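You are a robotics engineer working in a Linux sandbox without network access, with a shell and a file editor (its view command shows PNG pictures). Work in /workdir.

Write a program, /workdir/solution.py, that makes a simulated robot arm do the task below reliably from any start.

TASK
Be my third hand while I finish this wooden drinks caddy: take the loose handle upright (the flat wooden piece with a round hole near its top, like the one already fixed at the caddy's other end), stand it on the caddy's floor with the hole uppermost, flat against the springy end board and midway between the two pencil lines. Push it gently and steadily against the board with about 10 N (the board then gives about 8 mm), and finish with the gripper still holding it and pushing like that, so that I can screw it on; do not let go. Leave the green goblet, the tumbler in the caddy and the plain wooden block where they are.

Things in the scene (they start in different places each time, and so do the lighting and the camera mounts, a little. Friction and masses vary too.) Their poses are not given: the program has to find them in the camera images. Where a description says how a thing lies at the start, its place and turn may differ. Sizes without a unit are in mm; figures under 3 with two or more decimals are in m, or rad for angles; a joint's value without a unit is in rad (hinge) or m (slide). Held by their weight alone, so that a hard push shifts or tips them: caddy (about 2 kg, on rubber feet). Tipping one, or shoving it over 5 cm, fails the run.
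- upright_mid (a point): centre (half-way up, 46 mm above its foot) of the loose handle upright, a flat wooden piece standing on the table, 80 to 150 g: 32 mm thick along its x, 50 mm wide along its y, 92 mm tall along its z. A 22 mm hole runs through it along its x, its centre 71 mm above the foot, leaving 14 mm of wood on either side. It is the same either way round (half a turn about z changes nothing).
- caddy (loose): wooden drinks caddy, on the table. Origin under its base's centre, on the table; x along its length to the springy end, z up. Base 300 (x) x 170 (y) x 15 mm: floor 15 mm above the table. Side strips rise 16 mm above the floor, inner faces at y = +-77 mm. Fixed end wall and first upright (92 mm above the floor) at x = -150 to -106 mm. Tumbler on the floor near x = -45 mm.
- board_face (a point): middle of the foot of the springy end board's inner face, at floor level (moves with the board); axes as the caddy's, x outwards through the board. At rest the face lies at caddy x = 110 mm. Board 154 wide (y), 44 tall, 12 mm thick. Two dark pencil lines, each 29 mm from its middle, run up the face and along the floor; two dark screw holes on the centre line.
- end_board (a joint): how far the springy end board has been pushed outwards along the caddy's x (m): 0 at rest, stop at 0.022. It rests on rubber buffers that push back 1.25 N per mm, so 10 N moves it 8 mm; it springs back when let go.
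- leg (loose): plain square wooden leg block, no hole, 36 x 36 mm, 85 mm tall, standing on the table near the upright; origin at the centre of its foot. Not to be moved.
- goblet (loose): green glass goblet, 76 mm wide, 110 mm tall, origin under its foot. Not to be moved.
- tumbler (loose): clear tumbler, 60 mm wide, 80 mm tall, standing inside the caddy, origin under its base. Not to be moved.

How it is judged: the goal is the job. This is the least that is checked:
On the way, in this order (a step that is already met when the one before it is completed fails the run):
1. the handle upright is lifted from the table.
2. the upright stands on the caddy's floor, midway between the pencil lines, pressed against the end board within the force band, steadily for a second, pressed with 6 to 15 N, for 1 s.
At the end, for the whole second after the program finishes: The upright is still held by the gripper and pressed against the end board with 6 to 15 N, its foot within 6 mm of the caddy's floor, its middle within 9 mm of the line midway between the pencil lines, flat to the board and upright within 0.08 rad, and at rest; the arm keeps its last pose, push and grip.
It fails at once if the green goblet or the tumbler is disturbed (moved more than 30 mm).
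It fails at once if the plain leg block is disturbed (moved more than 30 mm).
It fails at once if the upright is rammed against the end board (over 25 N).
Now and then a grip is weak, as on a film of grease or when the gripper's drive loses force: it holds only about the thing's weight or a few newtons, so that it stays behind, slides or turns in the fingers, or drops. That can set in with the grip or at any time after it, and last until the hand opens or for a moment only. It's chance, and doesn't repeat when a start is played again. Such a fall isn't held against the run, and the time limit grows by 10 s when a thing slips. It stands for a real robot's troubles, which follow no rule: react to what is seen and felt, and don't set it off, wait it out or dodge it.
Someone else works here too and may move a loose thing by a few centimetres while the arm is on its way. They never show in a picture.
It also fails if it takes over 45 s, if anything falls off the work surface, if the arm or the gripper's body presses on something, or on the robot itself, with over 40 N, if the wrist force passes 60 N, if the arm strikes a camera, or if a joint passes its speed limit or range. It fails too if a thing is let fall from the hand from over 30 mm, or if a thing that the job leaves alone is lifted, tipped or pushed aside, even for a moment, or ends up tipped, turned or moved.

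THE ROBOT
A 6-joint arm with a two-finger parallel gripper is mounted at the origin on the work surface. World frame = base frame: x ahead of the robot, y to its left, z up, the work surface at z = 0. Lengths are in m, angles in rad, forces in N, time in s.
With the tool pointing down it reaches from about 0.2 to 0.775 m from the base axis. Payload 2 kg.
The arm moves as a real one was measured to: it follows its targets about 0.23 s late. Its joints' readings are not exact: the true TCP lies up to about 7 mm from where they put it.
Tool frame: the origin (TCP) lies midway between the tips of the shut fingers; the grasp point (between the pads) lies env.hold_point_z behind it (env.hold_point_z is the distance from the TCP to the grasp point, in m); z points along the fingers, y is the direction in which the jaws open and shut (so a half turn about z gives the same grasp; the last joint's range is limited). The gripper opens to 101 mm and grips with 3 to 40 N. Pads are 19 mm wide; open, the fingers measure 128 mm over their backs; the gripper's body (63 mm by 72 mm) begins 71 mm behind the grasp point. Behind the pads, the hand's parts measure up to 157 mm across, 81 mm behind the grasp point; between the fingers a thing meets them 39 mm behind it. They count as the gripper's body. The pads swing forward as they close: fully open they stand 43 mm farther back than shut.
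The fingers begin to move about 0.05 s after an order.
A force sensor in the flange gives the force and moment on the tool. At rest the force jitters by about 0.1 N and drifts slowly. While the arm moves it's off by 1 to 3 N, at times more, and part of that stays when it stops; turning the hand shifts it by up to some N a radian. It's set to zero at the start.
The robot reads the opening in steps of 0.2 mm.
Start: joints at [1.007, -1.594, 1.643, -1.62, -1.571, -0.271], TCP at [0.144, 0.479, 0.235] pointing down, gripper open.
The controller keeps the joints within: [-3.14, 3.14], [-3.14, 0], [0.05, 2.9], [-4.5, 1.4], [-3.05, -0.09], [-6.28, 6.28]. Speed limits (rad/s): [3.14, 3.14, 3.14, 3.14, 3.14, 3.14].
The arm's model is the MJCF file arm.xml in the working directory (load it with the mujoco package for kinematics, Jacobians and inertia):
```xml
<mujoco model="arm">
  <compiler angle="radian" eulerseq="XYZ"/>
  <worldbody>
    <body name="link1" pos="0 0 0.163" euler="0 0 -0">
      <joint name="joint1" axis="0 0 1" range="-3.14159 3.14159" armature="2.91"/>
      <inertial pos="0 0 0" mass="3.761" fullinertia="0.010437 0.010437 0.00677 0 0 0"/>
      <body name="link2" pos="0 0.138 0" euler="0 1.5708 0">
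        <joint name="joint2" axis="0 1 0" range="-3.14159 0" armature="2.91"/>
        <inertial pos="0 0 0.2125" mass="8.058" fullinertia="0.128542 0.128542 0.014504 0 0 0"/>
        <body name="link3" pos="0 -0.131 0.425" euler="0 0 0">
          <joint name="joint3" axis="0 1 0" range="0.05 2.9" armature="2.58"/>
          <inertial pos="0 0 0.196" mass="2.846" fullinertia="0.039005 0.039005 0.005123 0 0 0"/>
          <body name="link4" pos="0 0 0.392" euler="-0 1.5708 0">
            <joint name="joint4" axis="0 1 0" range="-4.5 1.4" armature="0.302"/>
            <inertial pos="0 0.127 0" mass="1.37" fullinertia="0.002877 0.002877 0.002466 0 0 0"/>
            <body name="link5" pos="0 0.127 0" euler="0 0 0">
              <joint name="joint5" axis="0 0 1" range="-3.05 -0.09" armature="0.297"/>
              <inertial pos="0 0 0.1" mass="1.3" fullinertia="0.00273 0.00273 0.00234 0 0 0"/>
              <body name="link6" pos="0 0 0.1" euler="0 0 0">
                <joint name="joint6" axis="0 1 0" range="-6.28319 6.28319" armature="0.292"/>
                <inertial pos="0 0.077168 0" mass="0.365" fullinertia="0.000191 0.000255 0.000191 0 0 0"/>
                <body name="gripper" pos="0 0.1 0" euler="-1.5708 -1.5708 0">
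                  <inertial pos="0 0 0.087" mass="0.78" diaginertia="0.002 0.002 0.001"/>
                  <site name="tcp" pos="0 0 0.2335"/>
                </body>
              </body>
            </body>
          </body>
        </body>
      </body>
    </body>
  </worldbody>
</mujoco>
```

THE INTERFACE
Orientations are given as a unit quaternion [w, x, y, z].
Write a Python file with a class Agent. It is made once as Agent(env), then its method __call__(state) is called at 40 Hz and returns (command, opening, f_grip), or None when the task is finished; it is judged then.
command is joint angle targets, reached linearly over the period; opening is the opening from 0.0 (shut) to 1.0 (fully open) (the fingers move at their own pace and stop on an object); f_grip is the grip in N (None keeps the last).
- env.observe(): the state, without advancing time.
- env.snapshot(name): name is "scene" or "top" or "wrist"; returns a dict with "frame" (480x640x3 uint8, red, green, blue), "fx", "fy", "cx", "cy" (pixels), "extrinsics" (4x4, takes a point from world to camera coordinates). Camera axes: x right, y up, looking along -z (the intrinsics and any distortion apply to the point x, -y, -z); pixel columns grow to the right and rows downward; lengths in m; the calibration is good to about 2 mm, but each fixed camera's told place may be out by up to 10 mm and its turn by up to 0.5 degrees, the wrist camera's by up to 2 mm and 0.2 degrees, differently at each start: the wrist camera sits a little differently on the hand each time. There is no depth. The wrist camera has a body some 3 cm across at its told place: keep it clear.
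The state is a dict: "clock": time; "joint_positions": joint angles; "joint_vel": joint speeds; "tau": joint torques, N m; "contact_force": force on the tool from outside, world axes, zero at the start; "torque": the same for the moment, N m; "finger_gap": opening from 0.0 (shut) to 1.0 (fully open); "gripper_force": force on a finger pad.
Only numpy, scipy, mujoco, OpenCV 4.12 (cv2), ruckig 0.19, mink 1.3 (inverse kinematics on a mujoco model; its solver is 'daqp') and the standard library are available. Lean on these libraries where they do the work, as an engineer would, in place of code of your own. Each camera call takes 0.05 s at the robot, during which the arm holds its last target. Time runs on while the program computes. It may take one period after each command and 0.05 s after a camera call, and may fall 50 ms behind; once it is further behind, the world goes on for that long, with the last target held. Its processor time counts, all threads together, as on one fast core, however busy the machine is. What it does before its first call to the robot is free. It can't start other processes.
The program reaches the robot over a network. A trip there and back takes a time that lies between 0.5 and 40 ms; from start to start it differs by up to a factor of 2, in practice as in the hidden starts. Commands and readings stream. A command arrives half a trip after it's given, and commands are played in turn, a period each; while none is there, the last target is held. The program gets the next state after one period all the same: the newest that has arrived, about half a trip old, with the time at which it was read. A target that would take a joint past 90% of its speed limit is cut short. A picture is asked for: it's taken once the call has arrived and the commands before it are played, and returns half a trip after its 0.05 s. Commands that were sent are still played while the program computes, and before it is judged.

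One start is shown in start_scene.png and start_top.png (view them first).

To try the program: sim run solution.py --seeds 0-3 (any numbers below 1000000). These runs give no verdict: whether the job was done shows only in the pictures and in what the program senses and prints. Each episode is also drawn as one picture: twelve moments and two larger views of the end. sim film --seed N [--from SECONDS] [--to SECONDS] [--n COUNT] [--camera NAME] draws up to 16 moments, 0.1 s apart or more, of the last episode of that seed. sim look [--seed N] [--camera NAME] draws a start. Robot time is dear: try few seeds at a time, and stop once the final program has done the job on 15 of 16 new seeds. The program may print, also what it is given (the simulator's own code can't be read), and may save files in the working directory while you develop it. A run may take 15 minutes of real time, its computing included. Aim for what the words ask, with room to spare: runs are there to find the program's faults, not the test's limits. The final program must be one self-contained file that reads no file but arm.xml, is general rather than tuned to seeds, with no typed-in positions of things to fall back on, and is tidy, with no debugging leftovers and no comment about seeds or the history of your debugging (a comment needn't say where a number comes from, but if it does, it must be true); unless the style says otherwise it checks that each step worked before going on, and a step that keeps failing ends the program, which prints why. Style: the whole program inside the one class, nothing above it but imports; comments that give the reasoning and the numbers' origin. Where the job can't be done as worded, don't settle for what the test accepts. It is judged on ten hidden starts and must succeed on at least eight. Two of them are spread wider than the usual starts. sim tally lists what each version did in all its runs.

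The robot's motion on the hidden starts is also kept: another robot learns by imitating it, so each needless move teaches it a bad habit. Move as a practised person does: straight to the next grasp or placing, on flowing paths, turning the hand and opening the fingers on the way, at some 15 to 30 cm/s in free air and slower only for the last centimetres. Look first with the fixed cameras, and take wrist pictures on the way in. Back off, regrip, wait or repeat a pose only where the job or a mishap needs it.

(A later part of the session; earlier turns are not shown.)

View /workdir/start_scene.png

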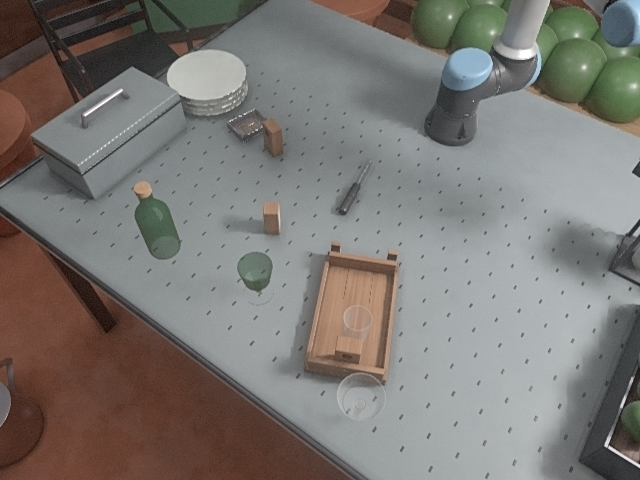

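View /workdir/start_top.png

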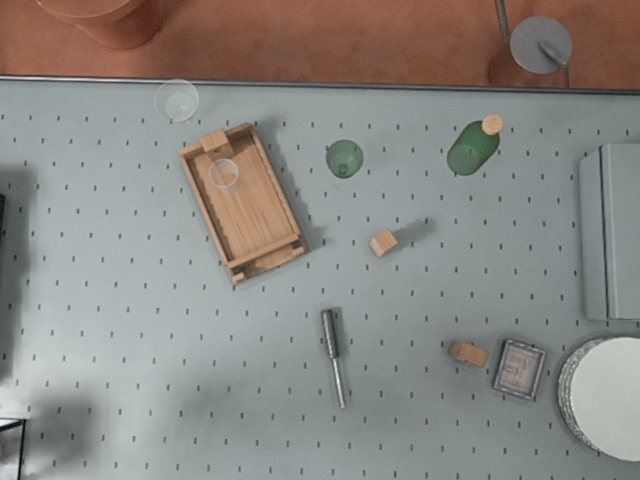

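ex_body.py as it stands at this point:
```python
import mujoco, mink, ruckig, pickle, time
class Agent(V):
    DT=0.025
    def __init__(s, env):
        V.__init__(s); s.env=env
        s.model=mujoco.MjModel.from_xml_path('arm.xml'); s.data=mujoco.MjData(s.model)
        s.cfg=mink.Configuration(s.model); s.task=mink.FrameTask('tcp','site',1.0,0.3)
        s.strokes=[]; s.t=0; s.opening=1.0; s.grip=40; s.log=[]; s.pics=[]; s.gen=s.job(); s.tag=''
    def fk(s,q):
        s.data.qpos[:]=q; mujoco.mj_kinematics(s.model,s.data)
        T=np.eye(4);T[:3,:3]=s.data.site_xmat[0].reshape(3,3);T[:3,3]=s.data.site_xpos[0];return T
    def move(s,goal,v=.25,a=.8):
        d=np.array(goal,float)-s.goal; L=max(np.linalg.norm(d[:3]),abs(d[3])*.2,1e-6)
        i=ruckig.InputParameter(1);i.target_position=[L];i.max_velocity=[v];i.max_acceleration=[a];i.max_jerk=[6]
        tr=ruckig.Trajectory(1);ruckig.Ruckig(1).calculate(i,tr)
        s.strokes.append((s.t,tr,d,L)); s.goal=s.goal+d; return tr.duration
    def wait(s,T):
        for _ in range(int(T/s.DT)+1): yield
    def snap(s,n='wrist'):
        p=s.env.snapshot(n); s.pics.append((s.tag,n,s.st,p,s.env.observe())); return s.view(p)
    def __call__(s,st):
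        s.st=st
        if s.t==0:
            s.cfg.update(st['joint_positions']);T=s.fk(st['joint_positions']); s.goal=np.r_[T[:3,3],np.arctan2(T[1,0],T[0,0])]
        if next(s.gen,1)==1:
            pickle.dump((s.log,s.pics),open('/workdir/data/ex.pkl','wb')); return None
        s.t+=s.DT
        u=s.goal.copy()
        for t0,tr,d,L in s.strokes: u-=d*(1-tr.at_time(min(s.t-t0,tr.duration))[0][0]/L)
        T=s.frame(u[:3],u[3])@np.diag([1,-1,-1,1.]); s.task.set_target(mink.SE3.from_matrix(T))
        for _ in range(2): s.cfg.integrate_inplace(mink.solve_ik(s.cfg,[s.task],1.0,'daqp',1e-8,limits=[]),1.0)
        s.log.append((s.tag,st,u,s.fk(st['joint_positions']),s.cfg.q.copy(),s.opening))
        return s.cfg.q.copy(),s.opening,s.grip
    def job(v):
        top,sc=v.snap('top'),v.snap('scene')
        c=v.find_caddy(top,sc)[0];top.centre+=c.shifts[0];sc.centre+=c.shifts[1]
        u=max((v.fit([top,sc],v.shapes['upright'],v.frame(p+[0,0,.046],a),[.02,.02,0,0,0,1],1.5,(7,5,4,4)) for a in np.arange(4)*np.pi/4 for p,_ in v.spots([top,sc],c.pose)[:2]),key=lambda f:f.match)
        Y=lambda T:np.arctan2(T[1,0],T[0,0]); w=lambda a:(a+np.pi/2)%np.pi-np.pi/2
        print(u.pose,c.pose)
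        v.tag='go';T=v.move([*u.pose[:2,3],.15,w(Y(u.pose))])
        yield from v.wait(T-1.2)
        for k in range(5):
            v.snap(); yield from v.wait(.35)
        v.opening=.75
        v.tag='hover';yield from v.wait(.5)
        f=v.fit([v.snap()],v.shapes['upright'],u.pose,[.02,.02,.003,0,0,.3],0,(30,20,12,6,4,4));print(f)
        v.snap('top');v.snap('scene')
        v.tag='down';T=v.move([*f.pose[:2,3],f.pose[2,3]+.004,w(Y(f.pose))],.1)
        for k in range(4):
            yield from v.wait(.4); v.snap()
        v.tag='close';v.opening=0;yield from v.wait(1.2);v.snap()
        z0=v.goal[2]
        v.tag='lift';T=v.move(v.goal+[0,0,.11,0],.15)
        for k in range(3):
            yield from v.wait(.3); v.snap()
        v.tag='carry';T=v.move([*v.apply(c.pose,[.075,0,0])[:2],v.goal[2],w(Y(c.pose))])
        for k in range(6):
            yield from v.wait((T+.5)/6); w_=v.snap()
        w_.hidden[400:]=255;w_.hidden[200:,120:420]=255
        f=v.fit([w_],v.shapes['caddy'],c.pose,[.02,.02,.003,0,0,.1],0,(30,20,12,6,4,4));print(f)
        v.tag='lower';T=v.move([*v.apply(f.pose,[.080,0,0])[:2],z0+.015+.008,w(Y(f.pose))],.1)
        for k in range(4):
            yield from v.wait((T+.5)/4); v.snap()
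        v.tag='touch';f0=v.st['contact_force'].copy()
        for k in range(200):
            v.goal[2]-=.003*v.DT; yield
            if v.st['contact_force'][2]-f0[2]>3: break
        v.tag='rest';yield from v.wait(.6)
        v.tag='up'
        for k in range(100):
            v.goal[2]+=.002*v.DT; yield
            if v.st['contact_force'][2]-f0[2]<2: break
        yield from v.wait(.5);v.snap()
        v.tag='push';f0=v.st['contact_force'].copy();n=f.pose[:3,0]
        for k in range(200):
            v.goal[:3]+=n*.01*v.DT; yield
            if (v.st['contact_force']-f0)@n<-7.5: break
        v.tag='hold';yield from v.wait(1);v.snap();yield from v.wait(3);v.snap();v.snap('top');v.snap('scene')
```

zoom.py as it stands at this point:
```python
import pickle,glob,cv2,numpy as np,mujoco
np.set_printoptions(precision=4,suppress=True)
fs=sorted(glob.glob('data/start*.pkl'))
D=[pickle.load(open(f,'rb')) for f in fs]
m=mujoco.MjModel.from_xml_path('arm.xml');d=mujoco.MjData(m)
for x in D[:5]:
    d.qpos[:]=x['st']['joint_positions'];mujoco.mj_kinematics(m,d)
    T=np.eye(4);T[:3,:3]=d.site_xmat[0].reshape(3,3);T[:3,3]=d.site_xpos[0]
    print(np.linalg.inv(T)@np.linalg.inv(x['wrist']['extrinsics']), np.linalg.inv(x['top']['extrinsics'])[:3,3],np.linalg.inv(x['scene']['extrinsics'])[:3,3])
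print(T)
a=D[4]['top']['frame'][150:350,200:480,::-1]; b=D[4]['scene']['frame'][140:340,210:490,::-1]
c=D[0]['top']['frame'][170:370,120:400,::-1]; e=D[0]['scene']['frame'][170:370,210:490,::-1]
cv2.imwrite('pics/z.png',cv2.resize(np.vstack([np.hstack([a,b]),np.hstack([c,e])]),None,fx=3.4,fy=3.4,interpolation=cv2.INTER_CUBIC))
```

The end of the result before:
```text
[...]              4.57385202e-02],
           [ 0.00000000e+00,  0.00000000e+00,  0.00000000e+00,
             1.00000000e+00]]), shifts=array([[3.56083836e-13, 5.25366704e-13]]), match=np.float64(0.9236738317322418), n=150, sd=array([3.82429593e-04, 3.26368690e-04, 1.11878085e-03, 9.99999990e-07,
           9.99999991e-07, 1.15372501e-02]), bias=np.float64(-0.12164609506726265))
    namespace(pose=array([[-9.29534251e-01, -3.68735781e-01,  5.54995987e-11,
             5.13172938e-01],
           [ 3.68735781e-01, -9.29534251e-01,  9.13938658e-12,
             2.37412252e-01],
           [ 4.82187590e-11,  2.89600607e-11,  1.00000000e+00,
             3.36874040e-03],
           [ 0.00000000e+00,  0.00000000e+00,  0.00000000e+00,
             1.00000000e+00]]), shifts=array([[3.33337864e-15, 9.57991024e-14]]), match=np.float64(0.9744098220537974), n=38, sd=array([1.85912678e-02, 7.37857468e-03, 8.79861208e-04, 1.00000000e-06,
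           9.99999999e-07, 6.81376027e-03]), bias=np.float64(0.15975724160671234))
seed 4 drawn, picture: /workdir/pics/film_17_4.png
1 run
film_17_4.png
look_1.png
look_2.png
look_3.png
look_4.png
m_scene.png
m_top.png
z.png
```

```bash
cd /workdir; cat > t2.py <<'E'
import pickle,cv2,numpy as np
np.set_printoptions(precision=2,suppress=True,linewidth=200)
log,pics=pickle.load(open('data/ex.pkl','rb'))
ims=[]
for i,(tag,n,st,p,st2) in enumerate(pics):
    m=p['frame'][:,:,::-1].copy();cv2.putText(m,f'{i} {tag} {st["clock"]:.2f}',(5,25),0,.8,(0,0,255),2);ims.append(m)
ims=ims[3:]
while len(ims)%5: ims.append(ims[0]*0)
cv2.imwrite('pics/z.png',cv2.resize(np.vstack([np.hstack(ims[i:i+5]) for i in range(0,len(ims),5)]),None,fx=.6,fy=.6,interpolation=cv2.INTER_AREA))
for k,(tag,st,u,T,q,o) in enumerate(log):
    if k%(3 if tag in('close','touch','rest','up','push') else 8)==0: print(tag,'%.3f'%st['clock'],u[:3]*1000,(T[:3,3]-u[:3])*1000,st['contact_force'],st['torque'],'%.1f %.1f'%(st['finger_gap']*101,st['gripper_force']))
E
python t2.py
```

View /workdir/pics/z.png

View /workdir/pics/film_17_4.png

```text
go 0.000 [144.31 478.7  234.99] [-0.01  0.01  0.  ] [0. 0. 0.] [ 0.   -0.    0.01] 100.9 0.0
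go 0.500 [148.5  469.02 233.9 ] [-4.11  9.53  1.07] [0.08 0.4  0.25] [0.02 0.01 0.  ] 100.9 0.0
go 0.700 [164.27 432.58 229.82] [-16.62  38.56   4.3 ] [-0.24  1.35 -0.07] [0.12 0.03 0.01] 100.9 0.0
go 0.900 [184.03 386.95 224.7 ] [-23.74  56.21   6.55] [ 1.99  1.76 -0.59] [ 0.08 -0.01  0.01] 100.9 0.0
go 1.100 [203.79 341.31 219.58] [-24.93  60.22   7.28] [0.68 1.08 0.91] [0.02 0.01 0.  ] 100.9 0.0
go 1.300 [223.55 295.66 214.47] [-24.96  60.93   7.43] [0.24 1.53 0.36] [ 0.01 -0.    0.  ] 100.9 0.0
go 1.500 [243.31 250.02 209.35] [-24.91  61.06   7.36] [ 1.36  0.47 -1.95] [ 0.01 -0.02  0.01] 100.9 0.0
go 1.700 [263.07 204.37 204.24] [-24.89  61.16   7.25] [ 0.06  0.78 -0.78] [ 0.04 -0.02  0.01] 100.9 0.0
go 1.900 [282.83 158.73 199.12] [-24.9   61.31   7.11] [0.66 1.68 0.64] [ 0.02 -0.    0.  ] 100.9 0.0
go 2.100 [302.59 113.09 194.  ] [-24.93  61.54   7.  ] [-0.69  0.6   0.92] [0.02 0.01 0.  ] 100.9 0.0
go 2.300 [322.34  67.44 188.89] [-24.97  61.79   6.93] [ 0.11  1.36 -0.58] [ 0.01 -0.    0.  ] 100.9 0.0
go 2.500 [342.1   21.8  183.77] [-25.03  62.     6.94] [ 0.72  0.27 -0.7 ] [ 0.03 -0.01  0.01] 100.9 0.0
go 2.700 [361.86 -23.85 178.65] [-25.12  62.12   7.  ] [ 0.51  1.06 -0.41] [ 0.04 -0.01  0.  ] 100.9 0.0
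go 2.983 [381.62 -69.49 173.54] [-17.22  43.39   5.06] [-0.04  1.53 -0.51] [-0.12 -0.06 -0.  ] 100.9 0.0
go 3.183 [ 401.38 -115.13  168.42] [-23.05  55.36   6.41] [1.24 1.48 1.08] [0.06 0.03 0.  ] 100.9 0.0
go 3.458 [ 421.14 -160.78  163.3 ] [-18.93  45.89   5.49] [ 1.84  0.26 -0.59] [-0.1  -0.07  0.  ] 100.9 0.0
go 3.658 [ 440.9  -206.42  158.19] [-24.19  57.58   6.87] [-0.61  2.88 -1.29] [ 0.1   0.02 -0.  ] 100.9 0.0
go 3.933 [ 460.23 -251.07  153.18] [-20.33  48.3    5.79] [-0.21  1.63  0.29] [ 0.03  0.02 -0.  ] 100.9 0.0
go 4.133 [ 471.37 -276.8   150.3 ] [-16.38  39.14   4.89] [ 0.01  0.69 -1.09] [ 0.   -0.01 -0.01] 100.9 0.0
go 4.408 [ 472.52 -279.47  150.  ] [-3.34  7.98  0.94] [-0.45  1.43  0.31] [-0.01 -0.   -0.01] 100.9 0.0
go 4.683 [ 472.52 -279.47  150.  ] [-0.36  0.83  0.08] [ 0.33  1.78 -0.62] [0.04 0.   0.  ] 100.9 0.0
go 4.883 [ 472.52 -279.47  150.  ] [-0.06  0.14  0.01] [-0.15  1.83  0.21] [ 0.03  0.01 -0.  ] 100.9 0.0
hover 5.083 [ 472.52 -279.47  150.  ] [-0.01  0.02  0.  ] [ 0.16  2.19 -0.16] [ 0.04  0.   -0.  ] 100.9 0.0
hover 5.283 [ 472.52 -279.47  150.  ] [-0.    0.01 -0.01] [-0.03  2.1   0.14] [ 0.05  0.01 -0.  ] 85.0 0.0
hover 5.483 [ 472.52 -279.47  150.  ] [0. 0. 0.] [0.11 2.41 0.22] [0.05 0.   0.  ] 75.8 0.0
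down 5.917 [ 472.66 -279.91  144.85] [-0.13  0.44  5.13] [0.   2.21 0.01] [ 0.04  0.01 -0.  ] 75.8 0.0
down 6.117 [ 473.16 -281.57  125.51] [-0.46  1.69 20.47] [-0.2   1.64 -0.12] [0.03 0.01 0.  ] 75.8 0.0
down 6.392 [ 473.68 -283.28  105.59] [-0.52  1.77 20.83] [0.07 1.05 0.33] [0.02 0.01 0.  ] 75.8 0.0
down 6.592 [ 474.2  -284.99   85.67] [-0.53  2.08 25.45] [-0.54  1.43  0.27] [ 0.  0. -0.] 75.8 0.0
down 6.867 [ 474.72 -286.7    65.75] [-0.51  1.74 20.59] [ 0.31  1.33 -0.71] [0.02 0.   0.01] 75.8 0.0
down 7.067 [ 475.12 -288.01   50.46] [-0.41  1.65 20.67] [-0.23  0.9   0.7 ] [0.02 0.01 0.  ] 75.8 0.0
down 7.342 [ 475.14 -288.08   49.74] [-0.11  0.3   3.46] [0.42 2.15 0.08] [ 0.04  0.   -0.  ] 75.8 0.0
down 7.542 [ 475.14 -288.08   49.74] [-0.04  0.06  0.61] [-0.03  1.44 -0.25] [0.02 0.02 0.  ] 75.8 0.0
close 7.817 [ 475.14 -288.08   49.74] [-0.   -0.    0.06] [ 0.41  1.53 -0.36] [0.04 0.   0.  ] 75.8 0.0
close 7.892 [ 475.14 -288.08   49.74] [0.   0.   0.04] [ 0.32  1.73 -1.16] [ 0.02 -0.01  0.01] 70.7 0.0
close 7.967 [ 475.14 -288.08   49.74] [-0.    0.    0.02] [ 0.33  1.7  -0.93] [0.03 0.   0.  ] 61.2 0.0
close 8.042 [ 475.14 -288.08   49.74] [0.   0.01 0.01] [ 0.22  1.76 -0.97] [ 0.03 -0.01 -0.  ] 51.6 0.0
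close 8.117 [ 475.14 -288.08   49.74] [ 0.17 -0.16  0.28] [-0.13  1.79  3.19] [0.05 0.05 0.01] 49.5 41.5
close 8.192 [ 475.14 -288.08   49.74] [ 0.16 -0.16  0.29] [-0.16  2.    2.85] [0.06 0.03 0.  ] 49.5 41.6
close 8.267 [ 475.14 -288.08   49.74] [ 0.17 -0.17  0.29] [-0.25  2.15  2.73] [ 0.07  0.03 -0.  ] 49.5 41.6
close 8.342 [ 475.14 -288.08   49.74] [ 0.16 -0.17  0.29] [-0.24  1.71  2.62] [ 0.07  0.04 -0.  ] 49.5 41.6
close 8.417 [ 475.14 -288.08   49.74] [ 0.17 -0.16  0.29] [-0.1   1.93  2.82] [0.07 0.03 0.01] 49.5 41.6
close 8.492 [ 475.14 -288.08   49.74] [ 0.16 -0.17  0.28] [-0.06  2.08  3.14] [ 0.07  0.04 -0.  ] 49.5 41.6
close 8.567 [ 475.14 -288.08   49.74] [ 0.15 -0.16  0.28] [-0.14  1.95  2.8 ] [0.07 0.03 0.  ] 49.5 41.6
close 8.642 [ 475.14 -288.08   49.74] [ 0.16 -0.16  0.28] [0.09 1.74 2.84] [0.07 0.04 0.  ] 49.5 41.6
close 8.717 [ 475.14 -288.08   49.74] [ 0.15 -0.15  0.27] [-0.17  2.04  2.74] [0.07 0.04 0.  ] 49.5 41.6
close 8.792 [ 475.14 -288.08   49.74] [ 0.16 -0.15  0.28] [-0.1   1.76  2.8 ] [ 0.07  0.04 -0.  ] 49.5 41.6
close 8.867 [ 475.14 -288.08   49.74] [ 0.16 -0.16  0.28] [-0.01  1.98  2.71] [0.07 0.04 0.01] 49.5 41.6
close 8.942 [ 475.14 -288.08   49.74] [ 0.16 -0.16  0.27] [-0.23  2.08  2.5 ] [0.06 0.03 0.  ] 49.5 41.6
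lift 9.092 [ 475.14 -288.08   50.16] [ 0.16 -0.17 -0.14] [0.04 1.93 2.87] [0.07 0.04 0.  ] 49.5 41.6
lift 9.292 [ 475.14 -288.08   67.02] [ -0.08   0.09 -16.63] [ 0.09  1.25 -2.05] [ 0.02  0.02 -0.  ] 49.4 41.2
lift 9.575 [ 475.14 -288.08   96.93] [ -0.04   0.04 -30.29] [ 0.37  0.69 -1.36] [-0.  0.  0.] 49.4 41.2
lift 9.858 [ 475.14 -288.08  126.93] [  0.22  -0.21 -27.58] [-0.76  0.59 -0.02] [ 0.01  0.01 -0.01] 49.4 41.2
lift 10.058 [ 475.14 -288.08  154.08] [  0.07  -0.07 -34.03] [-0.38  1.23 -2.35] [ 0.02 -0.   -0.  ] 49.4 41.2
carry 10.342 [ 474.84 -282.8   159.74] [ 0.47 -5.4  -9.47] [-0.19  0.89 -1.55] [ 0.    0.02 -0.01] 49.4 41.2
carry 10.542 [ 473.   -249.76  159.74] [  1.91 -33.93  -2.13] [-0.5   0.57 -1.74] [-0.1   0.01 -0.  ] 49.4 41.2
carry 10.742 [ 470.23 -200.19  159.74] [  3.49 -58.71  -0.47] [-0.65 -0.78 -1.99] [-0.09  0.02 -0.  ] 49.4 41.2
carry 11.017 [ 467.45 -150.27  159.74] [  3.7  -58.19   0.01] [ 0.2  1.7 -0.3] [-0.08  0.01 -0.  ] 49.4 41.2
carry 11.217 [ 464.66 -100.35  159.74] [  4.37 -65.07   0.04] [-1.06  2.39 -1.24] [ 0.01  0.03 -0.02] 49.4 41.2
carry 11.492 [461.88 -50.42 159.74] [  3.65 -48.58   0.04] [ 1.21  4.39 -2.22] [ 0.28  0.01 -0.01] 49.4 41.2
carry 11.692 [459.09  -0.5  159.74] [  4.08 -61.44  -0.04] [ 0.19  3.07 -1.39] [-0.01 -0.01 -0.01] 49.4 41.2
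carry 11.892 [456.31  49.42 159.74] [  4.61 -65.84  -0.03] [-1.32  2.69  0.44] [ 0.05 -0.01 -0.01] 49.4 41.2
carry 12.167 [453.52  99.34 159.74] [  3.73 -51.82  -0.04] [ 0.12  4.49 -0.56] [ 0.18  0.   -0.03] 49.4 41.2
carry 12.367 [450.74 149.26 159.74] [  4.27 -63.46  -0.11] [ 1.79  2.88 -0.34] [ 0.07 -0.03 -0.04] 49.4 41.2
carry 12.567 [447.96 199.19 159.74] [  4.67 -66.52  -0.02] [ 0.15  4.65 -1.52] [ 0.12 -0.01 -0.04] 49.4 41.2
carry 12.842 [445.36 245.63 159.74] [  3.6  -52.5   -0.03] [ 1.38  4.86 -0.85] [ 0.09 -0.03 -0.04] 49.4 41.2
carry 13.042 [444.23 266.05 159.74] [  2.59 -35.06   0.02] [ 2.15  5.62 -1.03] [ 0.22 -0.05 -0.05] 49.4 41.2
carry 13.242 [444.18 266.88 159.74] [ 0.75 -9.62 -0.08] [ 1.5   6.66 -1.35] [ 0.27 -0.04 -0.06] 49.4 41.2
carry 13.525 [444.18 266.88 159.74] [-0.01 -0.91 -0.13] [ 1.54  5.35 -1.26] [ 0.17 -0.05 -0.06] 49.4 41.2
carry 13.725 [444.18 266.88 159.74] [-0.06 -0.18 -0.11] [ 1.88  5.85 -1.15] [ 0.17 -0.07 -0.06] 49.4 41.2
lower 14.008 [444.15 266.89 159.32] [-0.05 -0.03  0.31] [ 2.16  5.89 -1.17] [ 0.17 -0.07 -0.06] 49.4 41.2
lower 14.208 [443.28 266.89 145.18] [ 0.84 -0.01 13.77] [ 2.17  5.92 -0.69] [ 0.18 -0.07 -0.07] 49.4 41.2
lower 14.492 [442.05 266.9  125.21] [ 1.12  0.01 17.1 ] [ 1.2   5.25 -0.26] [ 0.17 -0.06 -0.07] 49.4 41.2
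lower 14.692 [440.82 266.9  105.25] [ 1.55  0.02 23.66] [ 1.47  5.74 -1.06] [ 0.16 -0.06 -0.06] 49.4 41.2
lower 14.892 [439.58 266.91  85.29] [ 1.72  0.03 26.08] [ 2.17  5.5  -2.27] [ 0.16 -0.06 -0.06] 49.4 41.2
lower 15.167 [438.82 266.91  72.9 ] [ 1.05  0.01 15.98] [ 1.76  5.69 -1.21] [ 0.18 -0.05 -0.06] 49.4 41.2
lower 15.367 [438.81 266.91  72.74] [ 0.15 -0.05  4.23] [ 2.14  5.2  -0.3 ] [ 0.16 -0.03 -0.06] 49.4 41.2
lower 15.642 [438.81 266.91  72.74] [-0.08 -0.03  0.31] [ 2.15  5.69 -0.47] [ 0.16 -0.05 -0.06] 49.4 41.2
lower 15.842 [438.81 266.91  72.74] [-0.09 -0.03 -0.03] [ 1.36  5.65 -0.43] [ 0.16 -0.05 -0.06] 49.4 41.2
touch 15.892 [438.81 266.91  72.66] [-0.09 -0.03  0.01] [ 1.89  5.39 -0.55] [ 0.15 -0.05 -0.06] 49.4 41.2
touch 16.042 [438.81 266.91  72.44] [-0.1  -0.03  0.2 ] [ 1.72  5.62 -0.46] [ 0.15 -0.05 -0.07] 49.4 41.2
touch 16.117 [438.81 266.91  72.21] [-0.08 -0.02  0.4 ] [ 1.93  5.61 -0.5 ] [ 0.15 -0.04 -0.06] 49.4 41.2
touch 16.192 [438.81 266.91  71.99] [-0.08 -0.02  0.54] [ 1.45  5.44 -0.64] [ 0.16 -0.05 -0.06] 49.4 41.2
touch 16.267 [438.81 266.91  71.76] [-0.09 -0.02  0.61] [ 1.26  5.26 -1.09] [ 0.15 -0.03 -0.05] 49.4 41.2
touch 16.342 [438.81 266.91  71.54] [-0.08 -0.03  0.66] [ 1.15  5.14 -1.  ] [ 0.14 -0.04 -0.06] 49.4 41.2
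touch 16.417 [438.81 266.91  71.31] [-0.09 -0.03  0.68] [ 1.06  5.27 -0.53] [ 0.15 -0.03 -0.05] 49.4 41.2
touch 16.492 [438.81 266.91  71.09] [-0.09 -0.02  0.68] [ 1.4   5.15 -0.4 ] [ 0.15 -0.05 -0.06] 49.4 41.2
touch 16.567 [438.81 266.91  70.86] [-0.09 -0.02  0.69] [ 1.61  5.69 -0.74] [ 0.17 -0.04 -0.06] 49.4 41.2
touch 16.642 [438.81 266.91  70.64] [-0.09 -0.03  0.7 ] [ 1.98  5.39 -0.84] [ 0.17 -0.05 -0.06] 49.4 41.2
touch 16.717 [438.81 266.91  70.41] [-0.09 -0.02  0.7 ] [ 1.79  5.86 -0.83] [ 0.16 -0.06 -0.06] 49.4 41.2
touch 16.792 [438.81 266.91  70.19] [-0.09 -0.03  0.7 ] [ 1.6   5.68 -0.86] [ 0.16 -0.06 -0.06] 49.4 41.2
touch 16.867 [438.81 266.91  69.96] [-0.1  -0.03  0.69] [ 1.65  5.49 -0.86] [ 0.16 -0.05 -0.06] 49.4 41.2
touch 16.942 [438.81 266.91  69.74] [-0.08 -0.03  0.71] [ 1.38  5.46 -0.8 ] [ 0.16 -0.04 -0.06] 49.4 41.2
touch 17.017 [438.81 266.91  69.51] [-0.1  -0.02  0.7 ] [ 1.59  5.44 -0.94] [ 0.15 -0.04 -0.06] 49.4 41.2
touch 17.092 [438.81 266.91  69.29] [-0.09 -0.02  0.7 ] [ 1.43  5.85 -0.76] [ 0.16 -0.04 -0.06] 49.4 41.2
touch 17.167 [438.81 266.91  69.06] [-0.09 -0.03  0.7 ] [ 1.08  5.67 -0.6 ] [ 0.16 -0.03 -0.06] 49.4 41.2
touch 17.242 [438.81 266.91  68.84] [-0.09 -0.02  0.71] [ 1.74  5.35 -0.73] [ 0.15 -0.04 -0.05] 49.4 41.2
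touch 17.317 [438.81 266.91  68.61] [-0.09 -0.03  0.7 ] [ 1.23  5.65 -0.5 ] [ 0.16 -0.04 -0.06] 49.4 41.2
touch 17.392 [438.81 266.91  68.39] [-0.08 -0.03  0.7 ] [ 1.75  5.82 -0.62] [ 0.16 -0.05 -0.06] 49.4 41.2
touch 17.467 [438.81 266.91  68.16] [-0.09 -0.03  0.69] [ 2.03  5.63 -0.74] [ 0.16 -0.06 -0.06] 49.4 41.2
touch 17.542 [438.81 266.91  67.94] [-0.1  -0.03  0.69] [ 1.87  5.95 -0.79] [ 0.17 -0.06 -0.07] 49.4 41.2
touch 17.617 [438.81 266.91  67.71] [-0.09 -0.03  0.7 ] [ 2.18  5.86 -0.7 ] [ 0.17 -0.06 -0.06] 49.4 41.2
touch 17.692 [438.81 266.91  67.49] [-0.08 -0.02  0.71] [ 2.43  6.03 -0.95] [ 0.18 -0.07 -0.06] 49.4 41.2
touch 17.767 [438.81 266.91  67.26] [-0.09 -0.03  0.7 ] [ 2.4   5.98 -0.97] [ 0.17 -0.07 -0.06] 49.4 41.2
touch 17.842 [438.81 266.91  67.04] [-0.09 -0.02  0.7 ] [ 1.91  5.95 -0.69] [ 0.17 -0.06 -0.07] 49.4 41.2
touch 17.917 [438.81 266.91  66.81] [-0.09 -0.03  0.7 ] [ 2.18  5.97 -0.73] [ 0.17 -0.06 -0.06] 49.4 41.2
touch 17.992 [438.81 266.91  66.59] [-0.09 -0.02  0.7 ] [ 2.26  6.17 -0.95] [ 0.17 -0.06 -0.07] 49.4 41.2
touch 18.067 [438.81 266.91  66.36] [-0.08 -0.03  0.71] [ 2.02  5.76 -0.7 ] [ 0.16 -0.05 -0.07] 49.4 41.2
touch 18.142 [438.81 266.91  66.14] [-0.08 -0.03  0.71] [ 2.07  5.62 -0.71] [ 0.16 -0.06 -0.06] 49.4 41.2
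touch 18.217 [438.81 266.91  65.91] [-0.09 -0.03  0.7 ] [ 2.27  5.08 -1.01] [ 0.15 -0.06 -0.06] 49.4 41.2
touch 18.292 [438.81 266.91  65.69] [-0.09 -0.03  0.7 ] [ 1.95  5.37 -1.27] [ 0.15 -0.07 -0.05] 49.4 41.2
touch 18.367 [438.81 266.91  65.46] [-0.09 -0.03  0.7 ] [ 2.44  4.96 -1.17] [ 0.14 -0.07 -0.06] 49.4 41.2
touch 18.442 [438.81 266.91  65.24] [-0.09 -0.02  0.7 ] [ 2.42  4.98 -0.84] [ 0.15 -0.08 -0.06] 49.4 41.2
touch 18.517 [438.81 266.91  65.01] [-0.1  -0.03  0.7 ] [ 1.97  4.98 -0.79] [ 0.15 -0.05 -0.05] 49.4 41.2
touch 18.592 [438.81 266.91  64.79] [-0.01  0.    0.81] [1.13 4.82 2.13] [ 0.07  0.17 -0.05] 49.5 41.5
rest 18.667 [438.81 266.91  64.79] [0.08 0.03 0.74] [0.45 4.86 4.83] [ 0.01  0.35 -0.05] 49.5 41.8
rest 18.742 [438.81 266.91  64.79] [0.18 0.05 0.68] [0.01 4.64 6.74] [-0.04  0.52 -0.04] 49.5 42.0
rest 18.817 [438.81 266.91  64.79] [0.25 0.08 0.64] [-0.58  4.72  8.52] [-0.07  0.61 -0.05] 49.5 42.1
rest 18.892 [438.81 266.91  64.79] [0.3  0.1  0.63] [-0.77  4.27  9.28] [-0.09  0.65 -0.05] 49.5 42.2
rest 18.967 [438.81 266.91  64.79] [0.31 0.09 0.62] [-0.88  4.24  9.89] [-0.14  0.77 -0.05] 49.5 42.2
rest 19.042 [438.81 266.91  64.79] [0.32 0.1  0.62] [-1.06  4.12 10.37] [-0.17  0.81 -0.04] 49.5 42.3
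rest 19.117 [438.81 266.91  64.79] [0.3  0.1  0.59] [-1.54  4.07 10.16] [-0.17  0.84 -0.04] 49.5 42.3
rest 19.192 [438.81 266.91  64.79] [0.32 0.1  0.62] [-1.15  4.18 10.22] [-0.18  0.84 -0.04] 49.5 42.3
up 19.267 [438.81 266.91  64.94] [0.31 0.09 0.45] [-1.23  3.82 10.52] [-0.18  0.86 -0.04] 49.5 42.3
up 19.342 [438.81 266.91  65.09] [0.32 0.09 0.32] [-1.19  4.04 10.16] [-0.17  0.83 -0.04] 49.5 42.3
up 19.417 [438.81 266.91  65.24] [0.3  0.09 0.18] [-0.94  4.34  8.96] [-0.11  0.69 -0.04] 49.5 42.2
up 19.492 [438.81 266.91  65.39] [0.3  0.09 0.06] [0.06 4.52 7.62] [-0.01  0.48 -0.04] 49.5 42.2
up 19.567 [438.81 266.91  65.54] [ 0.28  0.1  -0.06] [0.67 5.12 5.65] [ 0.11  0.21 -0.06] 49.5 42.0
up 19.642 [438.81 266.91  65.69] [ 0.25  0.1  -0.17] [1.56 5.66 3.27] [ 0.24 -0.06 -0.06] 49.5 41.7
up 19.717 [438.81 266.91  65.84] [ 0.22  0.1  -0.27] [2.14 6.05 1.68] [ 0.35 -0.32 -0.06] 49.4 41.5
up 19.792 [438.81 266.91  65.84] [ 0.16  0.06 -0.23] [1.89 5.89 0.93] [ 0.25 -0.23 -0.06] 49.4 41.3
up 19.867 [438.81 266.91  65.84] [ 0.05  0.02 -0.2 ] [1.77 5.67 0.14] [ 0.2  -0.15 -0.07] 49.4 41.2
up 19.942 [438.81 266.91  65.84] [-0.   -0.01 -0.16] [ 1.7   6.09 -0.21] [ 0.19 -0.09 -0.07] 49.4 41.2
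up 20.017 [438.81 266.91  65.84] [-0.05 -0.01 -0.13] [ 1.7   6.   -0.78] [ 0.18 -0.08 -0.06] 49.4 41.2
up 20.092 [438.81 266.91  65.84] [-0.07 -0.02 -0.12] [ 1.44  5.77 -0.77] [ 0.17 -0.06 -0.06] 49.4 41.2
up 20.167 [438.81 266.91  65.84] [-0.07 -0.02 -0.1 ] [ 1.73  6.03 -0.89] [ 0.17 -0.06 -0.06] 49.4 41.2
up 20.242 [438.81 266.91  65.84] [-0.08 -0.02 -0.11] [ 1.39  5.91 -1.16] [ 0.17 -0.06 -0.06] 49.4 41.1
push 20.392 [438.11 267.19  65.84] [ 0.62 -0.3  -0.09] [ 1.47  5.96 -0.66] [ 0.17 -0.05 -0.06] 49.4 41.1
push 20.467 [437.42 267.46  65.84] [ 1.29 -0.57 -0.1 ] [ 1.58  6.2  -0.58] [ 0.17 -0.07 -0.06] 49.4 41.1
push 20.542 [436.72 267.74  65.84] [ 1.79 -0.77 -0.1 ] [ 1.51  5.57 -0.82] [ 0.16 -0.07 -0.06] 49.4 41.1
push 20.617 [436.02 268.02  65.84] [ 2.07 -0.88 -0.1 ] [ 1.84  5.45 -0.94] [ 0.16 -0.06 -0.06] 49.4 41.1
push 20.692 [435.32 268.29  65.84] [ 2.23 -0.94 -0.1 ] [ 1.9   5.83 -0.87] [ 0.17 -0.06 -0.06] 49.4 41.1
push 20.767 [434.63 268.57  65.84] [ 2.31 -0.98 -0.11] [ 1.47  5.6  -1.33] [ 0.16 -0.06 -0.06] 49.4 41.1
push 20.842 [433.93 268.85  65.84] [ 2.37 -1.   -0.1 ] [ 2.02  5.51 -0.61] [ 0.16 -0.06 -0.06] 49.4 41.1
push 20.917 [433.23 269.12  65.84] [ 2.4  -1.   -0.09] [ 1.19  5.47 -1.22] [ 0.17 -0.05 -0.06] 49.4 41.1
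push 20.992 [432.54 269.4   65.84] [ 2.4  -1.01 -0.1 ] [ 1.43  5.98 -0.98] [ 0.18 -0.05 -0.07] 49.4 41.1
push 21.067 [431.84 269.68  65.84] [ 2.4  -1.01 -0.09] [ 1.01  5.67 -0.89] [ 0.16 -0.03 -0.06] 49.4 41.1
push 21.142 [431.14 269.95  65.84] [ 2.4  -1.02 -0.11] [ 0.95  5.84 -0.72] [ 0.16 -0.03 -0.06] 49.4 41.1
push 21.217 [430.44 270.23  65.84] [ 2.4  -1.01 -0.1 ] [ 1.69  5.41 -0.83] [ 0.15 -0.05 -0.05] 49.4 41.1
push 21.292 [429.75 270.51  65.84] [ 2.4  -1.02 -0.1 ] [ 1.34  5.26 -0.48] [ 0.15 -0.05 -0.06] 49.4 41.1
push 21.367 [429.05 270.78  65.84] [ 2.41 -1.01 -0.1 ] [ 1.74  6.05 -1.19] [ 0.17 -0.06 -0.06] 49.4 41.1
push 21.442 [428.35 271.06  65.84] [ 2.42 -1.02 -0.1 ] [ 2.02  5.72 -0.96] [ 0.17 -0.07 -0.06] 49.4 41.1
push 21.517 [427.66 271.34  65.84] [ 2.41 -1.01 -0.1 ] [ 1.72  6.13 -1.03] [ 0.17 -0.09 -0.07] 49.4 41.1
push 21.592 [426.96 271.61  65.84] [ 2.49 -1.05 -0.07] [ 2.32  5.86 -0.64] [ 0.07 -0.34 -0.09] 49.4 41.2
push 21.667 [426.26 271.89  65.84] [ 2.57 -1.08 -0.05] [ 3.27  5.8  -1.01] [-0.   -0.58 -0.1 ] 49.4 41.1
push 21.742 [425.56 272.17  65.84] [ 2.65 -1.12 -0.01] [ 3.89  5.5  -1.27] [-0.09 -0.82 -0.11] 49.4 41.1
push 21.817 [424.87 272.44  65.84] [ 2.76 -1.15  0.02] [ 4.62  4.99 -1.37] [-0.18 -1.07 -0.12] 49.4 41.1
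push 21.892 [424.17 272.72  65.84] [ 2.85 -1.2   0.06] [ 5.09  4.74 -1.81] [-0.27 -1.3  -0.14] 49.4 41.1
push 21.967 [423.47 273.    65.84] [ 2.95 -1.23  0.08] [ 6.03  4.26 -1.6 ] [-0.36 -1.56 -0.15] 49.4 41.1
push 22.042 [422.78 273.27  65.84] [ 3.04 -1.27  0.11] [ 7.31  4.92 -2.44] [-0.41 -1.82 -0.18] 49.4 41.0
push 22.117 [422.08 273.55  65.84] [ 3.14 -1.31  0.15] [ 7.56  4.2  -2.63] [-0.52 -2.05 -0.18] 49.4 41.0
push 22.192 [421.38 273.82  65.84] [ 3.23 -1.35  0.18] [ 8.36  4.05 -2.78] [-0.6  -2.29 -0.19] 49.4 41.0
hold 22.392 [420.92 274.01  65.84] [ 2.11 -0.91  0.26] [10.22  3.58 -2.98] [-0.81 -2.91 -0.24] 49.4 40.9
hold 22.592 [420.92 274.01  65.84] [ 1.23 -0.63  0.28] [ 9.15  2.51 -2.68] [-1.01 -2.66 -0.22] 49.4 41.0
hold 22.792 [420.92 274.01  65.84] [ 1.05 -0.56  0.28] [ 9.51  2.68 -2.84] [-1.01 -2.74 -0.23] 49.4 41.0
hold 22.992 [420.92 274.01  65.84] [ 1.01 -0.55  0.27] [ 9.44  2.75 -2.78] [-1.02 -2.75 -0.23] 49.4 41.0
hold 23.192 [420.92 274.01  65.84] [ 1.01 -0.54  0.27] [ 9.54  2.61 -2.64] [-1.02 -2.76 -0.23] 49.4 41.0
hold 23.475 [420.92 274.01  65.84] [ 1.01 -0.55  0.28] [ 9.28  2.49 -2.56] [-1.02 -2.76 -0.22] 49.4 41.0
hold 23.675 [420.92 274.01  65.84] [ 1.01 -0.54  0.29] [ 9.36  2.42 -2.95] [-1.02 -2.75 -0.23] 49.4 41.0
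hold 23.875 [420.92 274.01  65.84] [ 1.   -0.55  0.28] [ 9.45  2.5  -2.64] [-1.02 -2.76 -0.23] 49.4 41.0
hold 24.075 [420.92 274.01  65.84] [ 1.   -0.55  0.27] [ 9.32  2.41 -2.66] [-1.02 -2.74 -0.23] 49.4 41.0
hold 24.275 [420.92 274.01  65.84] [ 1.01 -0.55  0.28] [ 9.46  2.56 -2.62] [-1.03 -2.75 -0.23] 49.4 41.0
hold 24.475 [420.92 274.01  65.84] [ 1.   -0.54  0.28] [ 9.56  2.5  -2.66] [-1.02 -2.76 -0.23] 49.4 41.0
hold 24.675 [420.92 274.01  65.84] [ 1.01 -0.54  0.29] [ 9.36  2.6  -2.74] [-1.02 -2.76 -0.23] 49.4 41.0
hold 24.875 [420.92 274.01  65.84] [ 1.   -0.54  0.27] [ 9.34  2.49 -2.85] [-1.01 -2.76 -0.22] 49.4 41.0
hold 25.075 [420.92 274.01  65.84] [ 1.   -0.54  0.28] [ 9.58  2.39 -2.66] [-1.02 -2.75 -0.22] 49.4 41.0
hold 25.275 [420.92 274.01  65.84] [ 1.   -0.54  0.28] [ 9.12  2.48 -2.75] [-1.02 -2.76 -0.22] 49.4 41.0
hold 25.475 [420.92 274.01  65.84] [ 1.01 -0.54  0.28] [ 9.44  2.45 -2.7 ] [-1.02 -2.76 -0.23] 49.4 41.0
hold 25.675 [420.92 274.01  65.84] [ 1.01 -0.55  0.28] [ 9.43  2.56 -2.83] [-1.02 -2.75 -0.22] 49.4 41.0
hold 25.875 [420.92 274.01  65.84] [ 1.01 -0.54  0.27] [ 9.14  2.67 -2.79] [-1.02 -2.76 -0.23] 49.4 41.0
hold 26.075 [420.92 274.01  65.84] [ 1.01 -0.54  0.29] [ 9.2   2.74 -2.83] [-1.02 -2.75 -0.23] 49.4 41.0
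hold 26.275 [420.92 274.01  65.84] [ 1.   -0.54  0.28] [ 9.28  2.54 -2.72] [-1.02 -2.75 -0.23] 49.4 41.0
```

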